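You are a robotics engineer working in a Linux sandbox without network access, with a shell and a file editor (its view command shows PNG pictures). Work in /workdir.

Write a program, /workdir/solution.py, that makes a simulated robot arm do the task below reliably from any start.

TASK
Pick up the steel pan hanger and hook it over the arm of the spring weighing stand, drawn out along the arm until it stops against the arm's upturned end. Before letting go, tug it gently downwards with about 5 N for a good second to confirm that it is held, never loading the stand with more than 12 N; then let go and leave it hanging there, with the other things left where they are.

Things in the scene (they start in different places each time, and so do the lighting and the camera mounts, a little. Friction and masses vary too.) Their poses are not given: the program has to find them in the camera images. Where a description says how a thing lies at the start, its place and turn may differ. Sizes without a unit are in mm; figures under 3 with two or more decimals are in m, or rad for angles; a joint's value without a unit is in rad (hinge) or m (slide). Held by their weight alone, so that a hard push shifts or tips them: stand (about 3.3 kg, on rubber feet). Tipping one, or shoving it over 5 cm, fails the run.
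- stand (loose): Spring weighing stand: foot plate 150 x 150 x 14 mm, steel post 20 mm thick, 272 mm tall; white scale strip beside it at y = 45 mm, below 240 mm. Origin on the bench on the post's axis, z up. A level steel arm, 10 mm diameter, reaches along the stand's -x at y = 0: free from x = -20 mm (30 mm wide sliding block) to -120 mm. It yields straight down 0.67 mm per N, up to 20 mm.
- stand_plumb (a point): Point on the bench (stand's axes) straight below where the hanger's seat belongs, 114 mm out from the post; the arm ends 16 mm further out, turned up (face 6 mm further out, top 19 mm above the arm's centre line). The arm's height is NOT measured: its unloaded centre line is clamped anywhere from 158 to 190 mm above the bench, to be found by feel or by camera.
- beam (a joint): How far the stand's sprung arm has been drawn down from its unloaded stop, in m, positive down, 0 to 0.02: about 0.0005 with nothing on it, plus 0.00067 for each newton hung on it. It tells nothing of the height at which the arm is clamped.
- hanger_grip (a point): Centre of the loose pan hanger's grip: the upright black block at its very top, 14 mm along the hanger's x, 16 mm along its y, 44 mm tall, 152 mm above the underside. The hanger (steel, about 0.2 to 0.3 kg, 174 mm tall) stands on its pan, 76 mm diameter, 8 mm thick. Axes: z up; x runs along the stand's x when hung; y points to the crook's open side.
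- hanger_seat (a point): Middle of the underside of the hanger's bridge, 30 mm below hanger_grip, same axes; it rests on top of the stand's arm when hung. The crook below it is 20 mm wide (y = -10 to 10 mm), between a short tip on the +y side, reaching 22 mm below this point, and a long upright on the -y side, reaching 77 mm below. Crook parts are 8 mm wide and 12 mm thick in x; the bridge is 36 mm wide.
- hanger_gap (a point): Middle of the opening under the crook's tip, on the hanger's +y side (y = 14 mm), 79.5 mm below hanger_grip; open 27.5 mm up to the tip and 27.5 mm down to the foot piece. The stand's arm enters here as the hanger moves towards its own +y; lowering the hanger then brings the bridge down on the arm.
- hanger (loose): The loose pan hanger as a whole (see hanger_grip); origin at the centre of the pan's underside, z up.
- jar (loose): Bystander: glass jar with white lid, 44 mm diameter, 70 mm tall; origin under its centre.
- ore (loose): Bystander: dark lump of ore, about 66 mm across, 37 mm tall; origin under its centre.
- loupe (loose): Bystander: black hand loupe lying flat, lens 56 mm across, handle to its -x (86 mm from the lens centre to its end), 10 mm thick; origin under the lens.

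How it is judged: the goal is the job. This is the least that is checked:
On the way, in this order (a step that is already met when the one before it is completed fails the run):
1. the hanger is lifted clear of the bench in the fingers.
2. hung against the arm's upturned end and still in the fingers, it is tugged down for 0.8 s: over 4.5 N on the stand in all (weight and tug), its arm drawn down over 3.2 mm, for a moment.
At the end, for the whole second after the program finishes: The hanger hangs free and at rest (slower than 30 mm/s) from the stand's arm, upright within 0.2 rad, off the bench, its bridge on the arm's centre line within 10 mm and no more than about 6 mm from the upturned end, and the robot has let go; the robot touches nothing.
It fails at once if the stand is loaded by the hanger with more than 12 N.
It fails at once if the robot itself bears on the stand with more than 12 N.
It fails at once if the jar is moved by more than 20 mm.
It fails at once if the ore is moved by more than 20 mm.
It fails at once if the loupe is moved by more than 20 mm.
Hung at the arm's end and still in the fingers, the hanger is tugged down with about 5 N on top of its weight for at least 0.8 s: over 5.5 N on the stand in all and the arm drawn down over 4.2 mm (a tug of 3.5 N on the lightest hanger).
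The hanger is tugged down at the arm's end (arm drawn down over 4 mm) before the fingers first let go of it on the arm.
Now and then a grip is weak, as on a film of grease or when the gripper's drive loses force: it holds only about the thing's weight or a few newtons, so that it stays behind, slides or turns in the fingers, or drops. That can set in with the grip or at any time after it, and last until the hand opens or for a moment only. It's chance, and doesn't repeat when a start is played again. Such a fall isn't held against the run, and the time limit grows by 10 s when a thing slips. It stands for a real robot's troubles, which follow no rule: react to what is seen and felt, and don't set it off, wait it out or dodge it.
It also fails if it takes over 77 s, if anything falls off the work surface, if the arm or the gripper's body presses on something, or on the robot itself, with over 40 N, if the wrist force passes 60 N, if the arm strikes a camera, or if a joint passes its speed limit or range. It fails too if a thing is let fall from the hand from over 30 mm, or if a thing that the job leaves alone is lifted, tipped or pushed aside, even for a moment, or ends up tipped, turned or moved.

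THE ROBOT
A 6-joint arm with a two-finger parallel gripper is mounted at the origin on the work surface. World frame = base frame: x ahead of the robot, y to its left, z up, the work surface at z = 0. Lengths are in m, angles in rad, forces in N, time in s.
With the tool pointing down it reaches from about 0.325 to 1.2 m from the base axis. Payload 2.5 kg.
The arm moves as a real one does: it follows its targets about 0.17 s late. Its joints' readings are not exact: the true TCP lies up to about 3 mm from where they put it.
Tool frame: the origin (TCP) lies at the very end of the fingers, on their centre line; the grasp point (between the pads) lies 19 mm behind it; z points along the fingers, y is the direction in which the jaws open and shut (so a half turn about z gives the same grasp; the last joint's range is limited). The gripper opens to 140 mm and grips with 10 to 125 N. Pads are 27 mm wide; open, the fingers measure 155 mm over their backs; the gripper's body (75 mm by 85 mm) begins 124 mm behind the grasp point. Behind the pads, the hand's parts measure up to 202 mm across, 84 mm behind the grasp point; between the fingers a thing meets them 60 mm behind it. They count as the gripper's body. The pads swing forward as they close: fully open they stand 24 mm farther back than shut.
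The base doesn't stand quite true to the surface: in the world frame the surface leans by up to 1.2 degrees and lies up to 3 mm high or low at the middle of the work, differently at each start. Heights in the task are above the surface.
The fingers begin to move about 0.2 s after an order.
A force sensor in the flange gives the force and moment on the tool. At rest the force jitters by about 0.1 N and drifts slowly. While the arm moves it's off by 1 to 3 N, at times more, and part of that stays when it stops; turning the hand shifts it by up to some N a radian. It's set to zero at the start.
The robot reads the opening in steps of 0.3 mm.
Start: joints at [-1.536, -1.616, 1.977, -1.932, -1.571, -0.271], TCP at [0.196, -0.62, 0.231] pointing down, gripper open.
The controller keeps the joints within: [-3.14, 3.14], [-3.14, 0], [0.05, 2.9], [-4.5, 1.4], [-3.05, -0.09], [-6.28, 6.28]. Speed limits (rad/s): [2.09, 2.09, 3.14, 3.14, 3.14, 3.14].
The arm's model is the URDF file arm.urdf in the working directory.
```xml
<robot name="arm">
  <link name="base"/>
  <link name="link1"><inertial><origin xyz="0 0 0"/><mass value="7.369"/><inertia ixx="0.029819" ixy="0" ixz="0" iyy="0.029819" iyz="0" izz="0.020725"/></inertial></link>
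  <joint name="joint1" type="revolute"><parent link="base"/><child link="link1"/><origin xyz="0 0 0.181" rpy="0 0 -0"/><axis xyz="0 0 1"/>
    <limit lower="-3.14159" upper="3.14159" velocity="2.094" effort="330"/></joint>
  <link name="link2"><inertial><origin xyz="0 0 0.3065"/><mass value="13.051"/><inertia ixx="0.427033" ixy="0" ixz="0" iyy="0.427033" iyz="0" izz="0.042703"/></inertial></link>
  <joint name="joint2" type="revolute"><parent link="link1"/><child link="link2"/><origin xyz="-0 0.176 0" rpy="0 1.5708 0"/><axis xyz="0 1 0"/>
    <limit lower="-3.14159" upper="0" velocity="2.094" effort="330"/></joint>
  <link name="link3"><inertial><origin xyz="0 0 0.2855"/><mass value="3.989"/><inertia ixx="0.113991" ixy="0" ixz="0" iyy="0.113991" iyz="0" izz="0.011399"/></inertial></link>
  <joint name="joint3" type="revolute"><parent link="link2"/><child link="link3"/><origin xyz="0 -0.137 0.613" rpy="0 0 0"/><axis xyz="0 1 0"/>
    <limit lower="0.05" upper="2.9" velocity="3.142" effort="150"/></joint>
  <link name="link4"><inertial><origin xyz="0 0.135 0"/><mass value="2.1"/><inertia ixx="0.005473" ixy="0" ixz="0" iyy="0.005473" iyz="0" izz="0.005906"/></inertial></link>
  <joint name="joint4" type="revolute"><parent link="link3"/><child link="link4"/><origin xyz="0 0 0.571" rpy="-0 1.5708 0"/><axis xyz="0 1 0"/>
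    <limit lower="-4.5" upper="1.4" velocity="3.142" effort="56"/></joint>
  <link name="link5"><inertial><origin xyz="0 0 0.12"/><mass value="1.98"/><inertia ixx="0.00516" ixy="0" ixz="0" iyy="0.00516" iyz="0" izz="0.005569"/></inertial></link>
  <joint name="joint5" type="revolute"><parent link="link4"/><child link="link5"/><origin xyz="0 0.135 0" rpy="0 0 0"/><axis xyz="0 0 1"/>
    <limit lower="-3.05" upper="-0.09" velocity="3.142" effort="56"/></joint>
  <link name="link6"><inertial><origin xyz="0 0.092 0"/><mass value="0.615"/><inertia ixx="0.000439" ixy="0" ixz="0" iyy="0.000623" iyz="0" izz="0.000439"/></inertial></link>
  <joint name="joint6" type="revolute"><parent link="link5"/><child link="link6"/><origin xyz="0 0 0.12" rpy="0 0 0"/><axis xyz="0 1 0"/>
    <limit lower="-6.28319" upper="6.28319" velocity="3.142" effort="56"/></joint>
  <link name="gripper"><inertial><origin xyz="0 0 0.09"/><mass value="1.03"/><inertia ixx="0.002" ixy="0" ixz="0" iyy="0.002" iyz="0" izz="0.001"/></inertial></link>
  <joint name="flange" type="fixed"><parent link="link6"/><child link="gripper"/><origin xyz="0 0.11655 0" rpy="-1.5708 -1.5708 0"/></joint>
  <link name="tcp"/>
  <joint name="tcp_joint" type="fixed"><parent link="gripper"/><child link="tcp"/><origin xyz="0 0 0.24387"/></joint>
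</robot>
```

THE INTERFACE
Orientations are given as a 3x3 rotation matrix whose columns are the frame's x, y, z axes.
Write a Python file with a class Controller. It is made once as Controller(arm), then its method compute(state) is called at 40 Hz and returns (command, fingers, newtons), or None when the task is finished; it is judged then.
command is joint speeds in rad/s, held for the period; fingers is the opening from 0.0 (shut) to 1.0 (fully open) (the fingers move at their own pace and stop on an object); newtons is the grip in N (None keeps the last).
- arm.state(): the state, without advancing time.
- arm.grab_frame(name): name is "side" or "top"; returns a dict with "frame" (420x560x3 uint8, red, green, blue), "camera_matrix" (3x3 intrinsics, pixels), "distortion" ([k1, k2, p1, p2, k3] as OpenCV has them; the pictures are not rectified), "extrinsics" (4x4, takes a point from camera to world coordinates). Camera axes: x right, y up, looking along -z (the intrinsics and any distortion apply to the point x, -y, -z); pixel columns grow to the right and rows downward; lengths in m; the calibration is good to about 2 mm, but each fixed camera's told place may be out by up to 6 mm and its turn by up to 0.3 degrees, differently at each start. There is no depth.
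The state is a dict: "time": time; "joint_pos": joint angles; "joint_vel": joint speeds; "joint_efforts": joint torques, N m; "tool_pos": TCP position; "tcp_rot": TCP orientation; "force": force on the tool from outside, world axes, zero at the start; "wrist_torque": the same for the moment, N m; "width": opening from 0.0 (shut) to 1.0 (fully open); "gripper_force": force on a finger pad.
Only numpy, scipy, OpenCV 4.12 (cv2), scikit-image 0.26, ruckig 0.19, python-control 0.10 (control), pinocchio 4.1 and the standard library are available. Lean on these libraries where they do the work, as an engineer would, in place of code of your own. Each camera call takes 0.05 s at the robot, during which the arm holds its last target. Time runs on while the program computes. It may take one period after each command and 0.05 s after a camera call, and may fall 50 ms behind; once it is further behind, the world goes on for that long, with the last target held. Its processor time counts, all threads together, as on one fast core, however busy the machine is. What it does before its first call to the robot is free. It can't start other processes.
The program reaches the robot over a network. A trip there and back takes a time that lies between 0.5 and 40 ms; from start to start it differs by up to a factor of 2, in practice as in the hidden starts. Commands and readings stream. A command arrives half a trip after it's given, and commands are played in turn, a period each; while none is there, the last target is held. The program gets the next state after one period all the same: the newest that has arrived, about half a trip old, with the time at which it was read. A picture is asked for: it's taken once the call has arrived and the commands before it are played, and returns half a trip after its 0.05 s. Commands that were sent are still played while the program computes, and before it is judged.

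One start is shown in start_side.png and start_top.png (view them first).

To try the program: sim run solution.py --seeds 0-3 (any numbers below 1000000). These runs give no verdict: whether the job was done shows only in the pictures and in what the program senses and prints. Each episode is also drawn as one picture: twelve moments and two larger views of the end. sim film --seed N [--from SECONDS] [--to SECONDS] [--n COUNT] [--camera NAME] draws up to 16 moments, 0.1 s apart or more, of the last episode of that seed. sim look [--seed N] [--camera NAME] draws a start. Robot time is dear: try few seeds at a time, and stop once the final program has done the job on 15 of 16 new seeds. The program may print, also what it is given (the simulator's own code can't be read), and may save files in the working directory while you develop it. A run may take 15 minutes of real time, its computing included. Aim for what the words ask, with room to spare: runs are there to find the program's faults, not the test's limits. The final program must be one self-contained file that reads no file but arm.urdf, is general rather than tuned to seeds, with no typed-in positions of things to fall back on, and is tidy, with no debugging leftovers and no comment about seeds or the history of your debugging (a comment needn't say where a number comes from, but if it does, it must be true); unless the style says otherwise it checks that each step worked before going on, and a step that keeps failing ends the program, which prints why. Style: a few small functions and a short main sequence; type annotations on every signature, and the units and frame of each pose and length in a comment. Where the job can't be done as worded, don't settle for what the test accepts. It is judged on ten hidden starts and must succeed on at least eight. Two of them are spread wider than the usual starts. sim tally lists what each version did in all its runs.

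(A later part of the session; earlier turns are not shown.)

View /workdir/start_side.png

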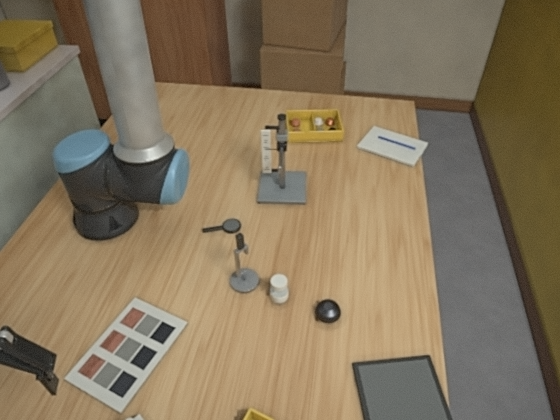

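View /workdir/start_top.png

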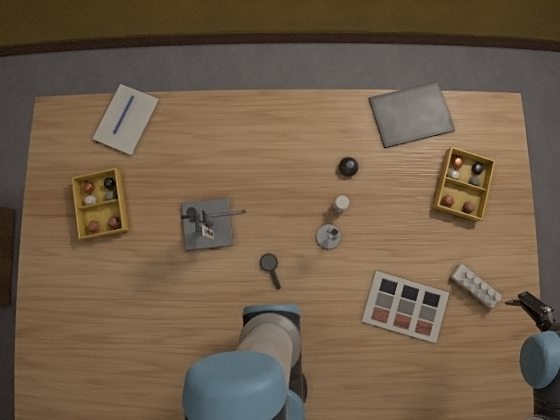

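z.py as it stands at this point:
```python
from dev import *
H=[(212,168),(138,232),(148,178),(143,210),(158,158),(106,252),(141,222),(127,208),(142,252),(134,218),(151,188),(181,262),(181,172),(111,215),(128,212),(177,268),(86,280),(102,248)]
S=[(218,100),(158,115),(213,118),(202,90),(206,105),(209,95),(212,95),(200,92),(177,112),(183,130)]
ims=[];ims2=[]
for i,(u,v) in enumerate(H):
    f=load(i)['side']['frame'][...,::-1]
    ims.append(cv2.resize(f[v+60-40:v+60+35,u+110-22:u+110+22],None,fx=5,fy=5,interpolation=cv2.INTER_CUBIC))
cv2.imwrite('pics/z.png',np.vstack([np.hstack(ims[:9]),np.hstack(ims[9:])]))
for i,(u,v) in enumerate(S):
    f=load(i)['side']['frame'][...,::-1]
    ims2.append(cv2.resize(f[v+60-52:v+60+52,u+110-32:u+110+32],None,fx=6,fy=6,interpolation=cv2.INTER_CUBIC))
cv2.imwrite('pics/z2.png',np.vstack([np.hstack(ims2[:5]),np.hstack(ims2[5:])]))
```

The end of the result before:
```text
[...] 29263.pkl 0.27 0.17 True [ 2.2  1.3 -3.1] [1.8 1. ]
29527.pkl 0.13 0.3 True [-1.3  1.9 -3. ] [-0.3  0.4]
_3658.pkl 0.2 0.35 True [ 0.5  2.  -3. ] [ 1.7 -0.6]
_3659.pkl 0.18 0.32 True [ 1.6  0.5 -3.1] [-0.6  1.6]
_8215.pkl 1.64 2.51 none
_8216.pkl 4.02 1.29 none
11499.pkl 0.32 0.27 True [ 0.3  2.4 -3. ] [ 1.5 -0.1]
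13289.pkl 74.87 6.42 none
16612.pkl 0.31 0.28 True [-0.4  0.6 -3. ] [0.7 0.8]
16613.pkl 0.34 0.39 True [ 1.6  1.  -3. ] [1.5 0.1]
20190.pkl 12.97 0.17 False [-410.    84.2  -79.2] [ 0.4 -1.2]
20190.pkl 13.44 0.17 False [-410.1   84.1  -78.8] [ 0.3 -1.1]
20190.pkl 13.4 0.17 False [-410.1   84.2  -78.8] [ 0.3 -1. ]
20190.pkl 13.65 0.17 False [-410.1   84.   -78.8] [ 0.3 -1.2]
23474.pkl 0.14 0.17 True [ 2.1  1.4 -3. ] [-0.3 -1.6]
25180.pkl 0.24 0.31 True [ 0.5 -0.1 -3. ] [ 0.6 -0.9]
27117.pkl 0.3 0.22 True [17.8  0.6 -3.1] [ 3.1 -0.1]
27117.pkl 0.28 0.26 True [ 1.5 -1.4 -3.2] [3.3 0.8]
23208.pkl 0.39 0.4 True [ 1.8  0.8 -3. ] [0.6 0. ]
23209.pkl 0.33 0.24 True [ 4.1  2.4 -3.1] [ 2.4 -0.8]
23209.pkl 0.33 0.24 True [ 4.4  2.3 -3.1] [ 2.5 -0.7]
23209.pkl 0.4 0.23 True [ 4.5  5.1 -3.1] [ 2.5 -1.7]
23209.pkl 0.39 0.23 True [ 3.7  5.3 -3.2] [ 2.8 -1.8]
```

```bash
cd /workdir; sed -n 245,495p solution.py; python - <<'E'
import ast
t=ast.parse(open('solution.py').read())
for f in ast.walk(t):
    if isinstance(f,ast.FunctionDef) and (f.returns is None or any(a.annotation is None and a.arg!='self' for a in f.args.args)): print('unannotated',f.name)
E
grep -n -i "seed\|debug\|open(" solution.py; awk 'length>120{print FNR}' solution.py
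```

```bash
cd /workdir; md5sum solution.py; sim run solution.py --seeds 200-207 | grep -v "drawn\|printed"; sim run solution.py --seeds 208-215 | grep -v "drawn\|printed"; python - <<'E'
import cv2,glob,numpy as np
o=[]
for k in range(200,216):
    im=cv2.imread(sorted(glob.glob(f'pics/film_*_{k}.png'))[-1]);a=im[675:]
    t=np.hstack([a[130:330,150:450],a[100:300,750:1050]]).copy();cv2.putText(t,str(k),(3,15),0,.5,(0,0,255),2);o.append(t)
o+=[o[0]*0]*2
cv2.imwrite('pics/z.png',np.vstack([np.hstack(o[k:k+3]) for k in range(0,18,3)]))
E
```

View /workdir/pics/z.png

```text
        shades = np.zeros((self.rows * FINE, self.cols * FINE), np.uint8)
        for face in np.flatnonzero(a[:, 0] * b[:, 1] < a[:, 1] * b[:, 0]):
            cv2.fillConvexPoly(shades, points[shape.starts[face]:shape.ends[face]], shape.shade[face], shift=4)
        return shades

    def residual(self, pose: Array) -> Array:
        """Picture minus rendering, with each shade given the colour that fits best."""
        shades = self.render(pose).ravel()
        covered = np.flatnonzero(shades)
        used = np.bincount(shades[covered], minlength=2) > 0
        used[1] = True
        n = used.sum()
        cover = np.bincount(self.pixel[covered] * n + (np.cumsum(used) - 1)[shades[covered]],
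                            minlength=self.rows * self.cols * n).astype(np.float32) / FINE ** 2
        cover = blur(cover.reshape(self.rows, self.cols, n)).reshape(-1, n)[self.inside]
        wanted = self.seen - self.behind * (1 - cover.sum(1, keepdims=True))
        colours = np.linalg.solve(cover.T @ cover + 0.02 * np.eye(n), cover.T @ wanted + 2).clip(0, self.brightest)
        return self.soften(wanted - cover @ colours)

    @staticmethod
    def soften(difference: Array) -> Array:
        """Brightness and warmth of a colour difference, with outliers played down."""
        error = (difference @ np.array([[1 / 3, 0.5], [1 / 3, 0], [1 / 3, -0.5]])).ravel() / 8
        return error / np.sqrt(np.sqrt(1 + error * error / 4))


def misfit(patches: Sequence[Patch], pose: Array) -> float:
    """How badly a pose explains the pictures."""
    return sum(float(np.square(patch.residual(pose)).sum()) for patch in patches)


def unexplained(patches: Sequence[Patch], pose: Array) -> float:
    """The misfit of a pose as a share of the misfit with nothing there."""
    return misfit(patches, pose) / sum(np.square(patch.soften(patch.seen - patch.behind)).sum() for patch in patches)


def best_of(patches: Sequence[Patch], poses: Sequence[Array]) -> Array:
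    """The pose that explains the pictures best."""
    return min(poses, key=lambda pose: misfit(patches, pose))


def fit(patches: Sequence[Patch], pose: Array, free: Sequence[int], step: Array, rounds: int = 8) -> Array:
    """Gauss-Newton on the free entries of a pose, with differences wide enough to span subpixels."""
    def residual(trial: Array) -> Array:
        return np.concatenate([patch.residual(trial) for patch in patches])

    basis = np.diag(step)[list(free)]
    error = residual(pose)
    for _ in range(rounds):
        slope = np.array([residual(pose + row) - residual(pose - row) for row in basis]) / 2
        move = -np.linalg.solve(slope @ slope.T + 0.1 * np.eye(len(basis)), slope @ error) @ basis
        trial, after = min(((pose + k * move, residual(pose + k * move)) for k in (1, 2.5)),
                           key=lambda pair: pair[1] @ pair[1])
        if after @ after >= error @ error:
            break
        pose, error = trial, after
    return pose


def spot(views: Sequence[View], empties: Sequence[Array | None],
         templates: Sequence[tuple[Array, Array]]) -> tuple[float, Array, int]:
    """Find a flat grey foot on the bench by (grey area, wood area) templates.

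    Returns the score (0 to 1), a rough pose and the number of the best template.
    """
    thickness = 10 * MM
    kernels = [(grey / grey.sum() - wood / wood.sum()).astype(np.float32) for grey, wood in templates]
    greys = [view.greyness(thickness, empty) for view, empty in zip(views, empties)]
    scores = [[cv2.filter2D(grey, -1, kernel) for kernel in kernels] for grey in greys]
    agreed = np.mean([[0.95 * cv2.dilate(s, np.ones((9, 9))) + 0.05 * s for s in maps] for maps in scores], 0)
    best, i, j = np.unravel_index(agreed.argmax(), agreed.shape)
    near = np.s_[max(i - 6, 0):i + 7, max(j - 6, 0):j + 7]
    lhs, rhs = [], []
    for view, maps in zip(views, scores):
        peak = maps[best][near].argmax()
        point = np.array([BENCH_X[near].flat[peak], BENCH_Y[near].flat[peak], thickness])
        lhs.append(view.across(point) @ np.c_[np.eye(3), view.miss])
        rhs.append(view.across(point) @ point)
    x, y, z, miss = np.linalg.lstsq(np.vstack(lhs), np.concatenate(rhs), rcond=None)[0]
    return float(agreed.max()), np.array([x, y, z - thickness, 0, 0, 0, 0, miss]), int(best)


def find_stand(views: Sequence[View]) -> Array:
    """The stand's pose."""
    yaws = np.radians(np.arange(0, 90, 7.5))
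    reach = [np.maximum(abs(np.cos(a) * NEAR_X + np.sin(a) * NEAR_Y),
                        abs(np.cos(a) * NEAR_Y - np.sin(a) * NEAR_X)) for a in yaws]
    squares = [((r > 0.04) & (r < 0.073), (r > 0.079) & (r < 0.097)) for r in reach]
    score, plate, best = spot(views, [None, None], squares)
    require(score > 0.6, "the stand is not to be seen")
    plate[HEIGHT] = 174 * MM
    turns = [changed(plate, YAW, yaws[best] + k * np.pi / 2) for k in range(4)]
    turns = [np.r_[locate(turn, [-10 * MM, 0, 0]), turn[3:]] for turn in turns]  # from plate centre to post
    patches = [Patch(view, STAND, turns, 4) for view in views]
    pose = best_of(patches, [fit(patches, turn, [X, Y, YAW], FIT_STEP, 2) for turn in turns])
    for free in ([X, Y, Z, YAW, PITCH, ROLL, MISS], range(8)):
        heights = [changed(pose, HEIGHT, height) for height in np.arange(156, 194, 3) * MM]
        patches = [Patch(view, STAND, heights[::4], 4) for view in views]
        pose = fit(patches, best_of(patches, heights), free, FIT_STEP)
    return pose


def find_standing(views: Sequence[View], empties: Sequence[Array | None]) -> Array:
    """The pose of the hanger standing on the bench."""
    r = np.hypot(NEAR_X, NEAR_Y)
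    _, pose, _ = spot(views, empties, [((r > 0.025) & (r < 0.037), (r > 0.04) & (r < 0.05))])
    for spacing, tries in ((45, 2), (15, 8)):  # degrees between yaws, and how many of them are refined
        turns = [changed(pose, YAW, yaw) for yaw in np.radians(np.arange(0, 360, spacing))]
        patches = [Patch(view, HANGER, turns, 3, empty) for view, empty in zip(views, empties)]
        turns.sort(key=lambda turn: misfit(patches, turn))
        pose = best_of(patches, [fit(patches, turn, [X, Y, Z, YAW, PITCH, ROLL, MISS], HANGER_STEP, 4)
                                 for turn in turns[:tries]])
    upright = max(abs(pose[PITCH]), abs(pose[ROLL])) < 0.3
    require(upright and unexplained(patches, pose) < 0.7, "the hanger is not to be seen upright")
    return pose


def find_hanging(views: Sequence[View], empties: Sequence[Array], places: Sequence[Array]) -> Array | None:
    """The pose of the hanger if both cameras see it near one of these poses along the stand's arm."""
    pose = best_of([Patch(view, HANGER, places, 3, empty) for view, empty in zip(views, empties)], places)
    patches = [Patch(view, HANGER, [pose], 3, empty) for view, empty in zip(views, empties)]
    pose = fit(patches, pose, [X, Y, PITCH, ROLL], HANGER_STEP)
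    return pose if all(unexplained([patch], pose) < 0.65 for patch in patches) else None


def around(pose: Array, xs: range, zs: range) -> list[Array]:
    """Copies of a pose on a grid of offsets along x and z (mm, world)."""
    return [pose + np.r_[x, 0, z, np.zeros(5)] * MM for x in xs for z in zs]


def find_fingers(view: View, empty: Array, expected: Array) -> Array | None:
    """The pose of the open fingers from the side view alone, which leaves its y as expected."""
    places = around(expected, range(-16, 17, 2), range(-24, 25, 4))
    pose = best_of([Patch(view, PAD_TIPS, places[::3], 2, empty, PADS)], places)
    for _ in range(2):
        patches = [Patch(view, PAD_TIPS, around(pose, range(1), range(-12, 1, 4)), 2, empty, PADS)]
        pose = fit(patches, best_of(patches, around(pose, range(-2, 3, 2), range(-10, 11, 2))), [X, Z], FIT_STEP)
    return pose if unexplained(patches, pose) < 0.5 else None


def find_held(view: View, empty: Array, expected: Array) -> Array:
    """The pose of the hanger in the fingers from the side view alone, which leaves its y as expected."""
    places = around(expected, range(-12, 13, 4), range(-40, 16, 5))
    pose = best_of([Patch(view, HANGER, places, 3, empty, HELD)], places)
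    turns = [pose, changed(pose, YAW, pose[YAW] + np.pi)]
    patches = [Patch(view, HANGER, turns, 4, empty, HELD)]
    pose = best_of(patches, [fit(patches, turn, [X, Z, ROLL], HANGER_STEP, 3) for turn in turns])
    return fit(patches, pose, [X, Z, PITCH, ROLL], HANGER_STEP, 4)


class Scene:
    """What the cameras tell of the stand and the hanger. Made with the robot out of the way."""

    def __init__(self, arm: Any) -> None:
        self.arm, self.bias = arm, np.zeros(3)
        views = self.look()
        self.stand = find_stand(views)
        self.hanger = find_standing(views, [None, None])
        self.hung = False  # whether the hanger was last seen on the arm
        self.empties = []  # the pictures with the hanger painted out
        for view in views:
            patch = Patch(view, HANGER, [self.hanger])
            self.empties.append(view.image.copy())
            self.empties[-1][patch.window] = patch.background
        self.eye = views[0].centre  # m, world
        self.inward, self.sideways = locate(self.stand, np.eye(3)[:2]) - self.stand[:3]  # the stand's x and y

    def look(self) -> list[View]:
        """Fresh views from both cameras."""
        return [View(self.arm, name, self.bias) for name in ("side", "top")]

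    def calibrate(self, hand: Array) -> bool:
        """Bring the cameras into line with the robot's open fingers at a hand pose; False if they aren't seen."""
        side, top = self.look()
        seen = find_fingers(side, self.empties[0], np.r_[hand, 0, 0, 0, self.stand[MISS]])
        if seen is None:
            return False
        # Depth in the side view is settled by the top camera, and by the bench being near z = 0 mid-work.
        bench = (self.stand[:3] + self.hanger[:3]) / 2
        weights = side.across(hand[:3]), top.across(bench) / 5 ** 2, np.outer(UP, UP) / 2.5 ** 2
        self.bias = np.linalg.solve(sum(weights), weights[0] @ (seen[:3] - hand[:3]) + weights[2] @ bench)
        self.stand[:3] -= self.bias
        self.hanger[:3] -= self.bias
        return True

    def inspect(self, tcp: Array) -> Array | None:
        """Offset of the TCP (m, world) from the seat of the hanger it holds; None if that is back to front."""
        expected = np.r_[tcp - GRASP, self.stand[YAW], 0, 0, 0, self.stand[MISS]]
        held = find_held(View(self.arm, "side", self.bias), self.empties[0], expected)
        if abs(wrap(held[YAW] - expected[YAW])) > np.pi / 2:
            return None
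        require(max(abs(held[PITCH]), abs(held[ROLL])) < 0.2, "the hanger is turned in the fingers")
        seat = locate(held, SEAT)
        drop = expected[Z] + SEAT[Z] - seat[Z]
        require(drop < 17 * MM, "the hanger has slid down in the fingers")
        # One camera can't tell lower from nearer: a small drop in the picture counts as nearer, the rest as slip.
        sight = seat - self.eye
        return tcp - seat - sight * min(drop, 8 * MM) / sight[Z]

    def on_arm(self, x: float, y: float, z: float) -> Array:
        """World position (m) of a point in the stand's frame (m), z counted from the top of its arm."""
        return locate(self.stand, [x, y, self.stand[HEIGHT] + ARM_RADIUS + z])

    def find_again(self) -> None:
        """Find the hanger anew, on the arm or else on the bench."""
        views = self.look()
        places = [np.r_[self.on_arm(x, 0, -ARM_SAG) - SEAT, self.stand[YAW], 0, 0, 0, self.stand[MISS]]
                  for x in np.arange(END_X, -40 * MM, 4 * MM)]
        hanging = find_hanging(views, self.empties, places)
        self.hung = hanging is not None
        self.hanger = hanging if self.hung else find_standing(views, self.empties)

    def from_goal(self) -> Array:
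        """Where the hanger's seat was last seen, from its place at the arm's end (m, stand's axes)."""
        return relative(self.stand, locate(self.hanger, SEAT)) - relative(self.stand, self.on_arm(END_X, 0, 0))


# ---------------------------------------------------------------- motion

class Robot:
    """Straight-line moves of the downward hand; each is a generator of commands."""

    def __init__(self, state: dict) -> None:
        self.model = pin.buildModelFromUrdf("arm.urdf")
        self.data = self.model.createData()
        self.tcp = self.model.getFrameId("tcp")
        self.joints = np.array(state["joint_pos"])  # the target that the commands add up to
        rot = state["tcp_rot"]
        self.hand = np.r_[state["tool_pos"], np.arctan2(rot[1, 0], rot[0, 0])]  # target hand pose
        self.home = self.hand.copy()
        self.opening = FULL_OPENING  # m
        self.way_back: list[Array] = []  # hand poses from above the hanger's place to where it is now
        self.forces: deque[Array] = deque(maxlen=10)
        self.zero = np.zeros(3)
        self.sense(state)

    def sense(self, state: dict) -> None:
        """Take in a new state. Level forces come from the moment, which is far steadier than the force."""
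        self.state = state
        moment = state["wrist_torque"]
        self.forces.append(np.array([-moment[Y] / LEVER, moment[X] / LEVER, state["force"][Z]]))

    def force(self, count: int = 2) -> Array:
        """Mean of the latest readings of the force on the hand since the last tare (N, world)."""
        return np.mean(list(self.forces)[-count:], 0) - self.zero

    def width(self) -> float:
        """The gap between the pads (m), allowing for their give under the grip force."""
        return FULL_OPENING * self.state["width"] + self.state["gripper_force"] / PAD_STIFFNESS

    def holds(self) -> bool:
```

```text
9f769f9bf47b2880bcf9c28c20ae969e  solution.py
seed 200: ran (38.04 s, 2.66 s of it while the program computed)
  peaks (forces smoothed over 0.04 s; joint_speed as a share of its limit): {'wrist_N': 4.75, 'joint_speed': 0.49}
    Tugged and left hanging: seen -0.0 mm from the end, 0.8 mm off the centre line.
seed 201: ran (35.18 s, 2.67 s of it while the program computed)
  peaks (forces smoothed over 0.04 s; joint_speed as a share of its limit): {'wrist_N': 4.7, 'joint_speed': 0.49}
    Tugged and left hanging: seen 3.2 mm from the end, 1.3 mm off the centre line.
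seed 202: ran (37.1 s, 2.54 s of it while the program computed)
  peaks (forces smoothed over 0.04 s; joint_speed as a share of its limit): {'wrist_N': 4.31, 'joint_speed': 0.49}
    Tugged and left hanging: seen 5.2 mm from the end, 1.7 mm off the centre line.
seed 203: ran (36.3 s, 2.69 s of it while the program computed)
  peaks (forces smoothed over 0.04 s; joint_speed as a share of its limit): {'wrist_N': 4.54, 'joint_speed': 0.46}
    Tugged and left hanging: seen 0.3 mm from the end, 1.0 mm off the centre line.
seed 204: ran (35.03 s, 2.44 s of it while the program computed)
  peaks (forces smoothed over 0.04 s; joint_speed as a share of its limit): {'wrist_N': 3.78, 'joint_speed': 0.46}
    Tugged and left hanging: seen 0.9 mm from the end, 1.9 mm off the centre line.
seed 205: ran (36.25 s, 2.41 s of it while the program computed)
  peaks (forces smoothed over 0.04 s; joint_speed as a share of its limit): {'wrist_N': 3.64, 'joint_speed': 0.45}
    Tugged and left hanging: seen -0.4 mm from the end, 2.5 mm off the centre line.
seed 206: ran (35.21 s, 2.35 s of it while the program computed)
  peaks (forces smoothed over 0.04 s; joint_speed as a share of its limit): {'wrist_N': 4.75, 'joint_speed': 0.55}
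    Tugged and left hanging: seen 1.9 mm from the end, 1.6 mm off the centre line.
seed 207: ran (35.59 s, 2.3 s of it while the program computed)
  peaks (forces smoothed over 0.04 s; joint_speed as a share of its limit): {'wrist_N': 4.39, 'joint_speed': 0.45}
    Tugged and left hanging: seen 0.6 mm from the end, 0.4 mm off the centre line.
8 run
seed 208: ran (34.23 s, 2.38 s of it while the program computed)
  peaks (forces smoothed over 0.04 s; joint_speed as a share of its limit): {'wrist_N': 5.14, 'joint_speed': 0.48}
    Tugged and left hanging: seen 3.6 mm from the end, 0.7 mm off the centre line.
seed 209: ran (34.91 s, 2.4 s of it while the program computed)
  peaks (forces smoothed over 0.04 s; joint_speed as a share of its limit): {'wrist_N': 4.42, 'joint_speed': 0.57}
    Tugged and left hanging: seen 2.4 mm from the end, 2.2 mm off the centre line.
seed 210: ran (37.33 s, 2.8 s of it while the program computed)
  peaks (forces smoothed over 0.04 s; joint_speed as a share of its limit): {'wrist_N': 5.52, 'joint_speed': 0.66}
    Tugged and left hanging: seen 1.7 mm from the end, 1.4 mm off the centre line.
seed 211: ran (37.36 s, 2.2 s of it while the program computed)
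  peaks (forces smoothed over 0.04 s; joint_speed as a share of its limit): {'wrist_N': 5.48, 'joint_speed': 0.5}
    Tugged and left hanging: seen 1.1 mm from the end, 1.3 mm off the centre line.
seed 212: ran (36.47 s, 2.65 s of it while the program computed)
  peaks (forces smoothed over 0.04 s; joint_speed as a share of its limit): {'wrist_N': 4.52, 'joint_speed': 0.44}
    Tugged and left hanging: seen -0.0 mm from the end, 1.2 mm off the centre line.
seed 213: ran (36.6 s, 2.45 s of it while the program computed)
  peaks (forces smoothed over 0.04 s; joint_speed as a share of its limit): {'wrist_N': 5.03, 'joint_speed': 0.5}
    Tugged and left hanging: seen -1.2 mm from the end, 1.3 mm off the centre line.
seed 214: ran (35.64 s, 2.58 s of it while the program computed)
  peaks (forces smoothed over 0.04 s; joint_speed as a share of its limit): {'wrist_N': 4.25, 'joint_speed': 0.5}
    Tugged and left hanging: seen 1.8 mm from the end, 2.2 mm off the centre line.
seed 215: ran (34.56 s, 2.49 s of it while the program computed)
  peaks (forces smoothed over 0.04 s; joint_speed as a share of its limit): {'wrist_N': 6.43, 'joint_speed': 0.47}
    Tugged and left hanging: seen 1.7 mm from the end, 2.3 mm off the centre line.
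8 run
```

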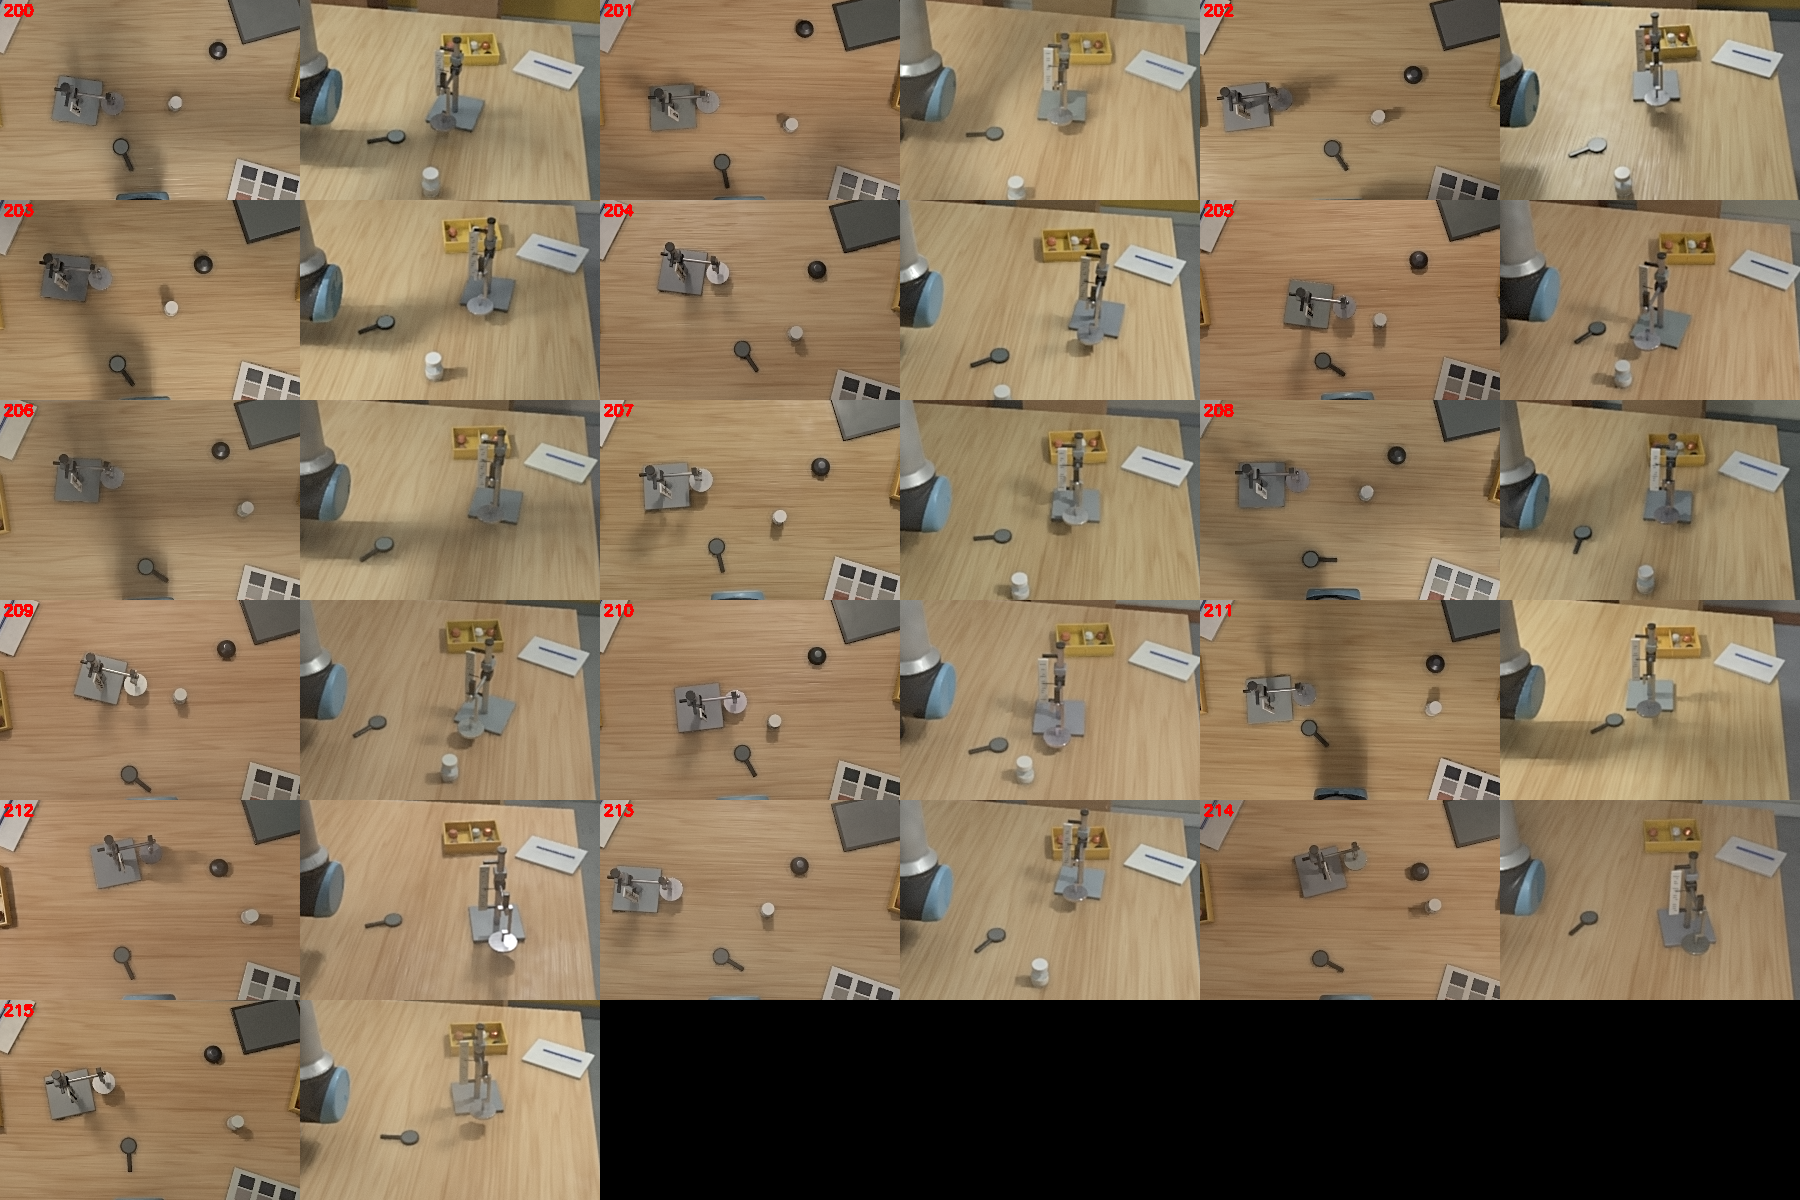

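```bash
cd /workdir; sim tally | cut -c1-220; mkdir -p dev; for f in *.py *.txt *.pk data logs logs0; do [ "$f" != solution.py ] && mv "$f" dev/; done; rm -rf __pycache__; ls; md5sum solution.py; wc -l solution.py
```

```text
versions 1-5: 33 runs
version 6, dbg_swing.py: 2 runs, on seeds 10-11; peak wrist force 6 N, highest fall 0 mm, largest shift of a thing to be left alone 0 mm
version 7, dbg_carry.py: 2 runs, on seeds 12-13; peak wrist force 5 N, highest fall 72 mm, largest shift of a thing to be left alone 0 mm
version 8, dbg_lower.py: 1 runs, on seeds 14; peak wrist force 4 N, highest fall 15 mm, largest shift of a thing to be left alone 0 mm
version 9, dbg_hook.py: 1 runs, on seeds 15; peak wrist force 4 N, highest fall 66 mm, largest shift of a thing to be left alone 0 mm
version 10, dbg_weak.py: 2 runs, on seeds 16-17; peak wrist force 6 N, highest fall 1 mm, largest shift of a thing to be left alone 0 mm
version 11, dbg_soft.py: 1 runs, on seeds 18; peak wrist force 2 N, highest fall 0 mm, largest shift of a thing to be left alone 0 mm
version 12, dbg_soft.py: 1 runs, on seeds 18; peak wrist force 5 N, highest fall 0 mm, largest shift of a thing to be left alone 0 mm
version 13, dbg_flip.py: 1 runs, on seeds 19; peak wrist force 4 N, highest fall 0 mm, largest shift of a thing to be left alone 0 mm
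version 14, dbg_rehang.py: 1 runs, on seeds 20; peak wrist force 5 N, highest fall 0 mm, largest shift of a thing to be left alone 0 mm
version 15, solution.py: 16 runs, on seeds 100-115; peak wrist force 6 N, highest fall 0 mm, largest shift of a thing to be left alone 0 mm
version 16, dbg.py: 2 runs, on seeds 110-111; peak wrist force 5 N, highest fall 0 mm, largest shift of a thing to be left alone 0 mm
version 17, solution.py as it stands: 16 runs, on seeds 200-215; peak wrist force 6 N, highest fall 0 mm, largest shift of a thing to be left alone 0 mm
arm.urdf
dev
pics
solution.py
start_side.png
start_top.png
9f769f9bf47b2880bcf9c28c20ae969e  solution.py
765 solution.py
```

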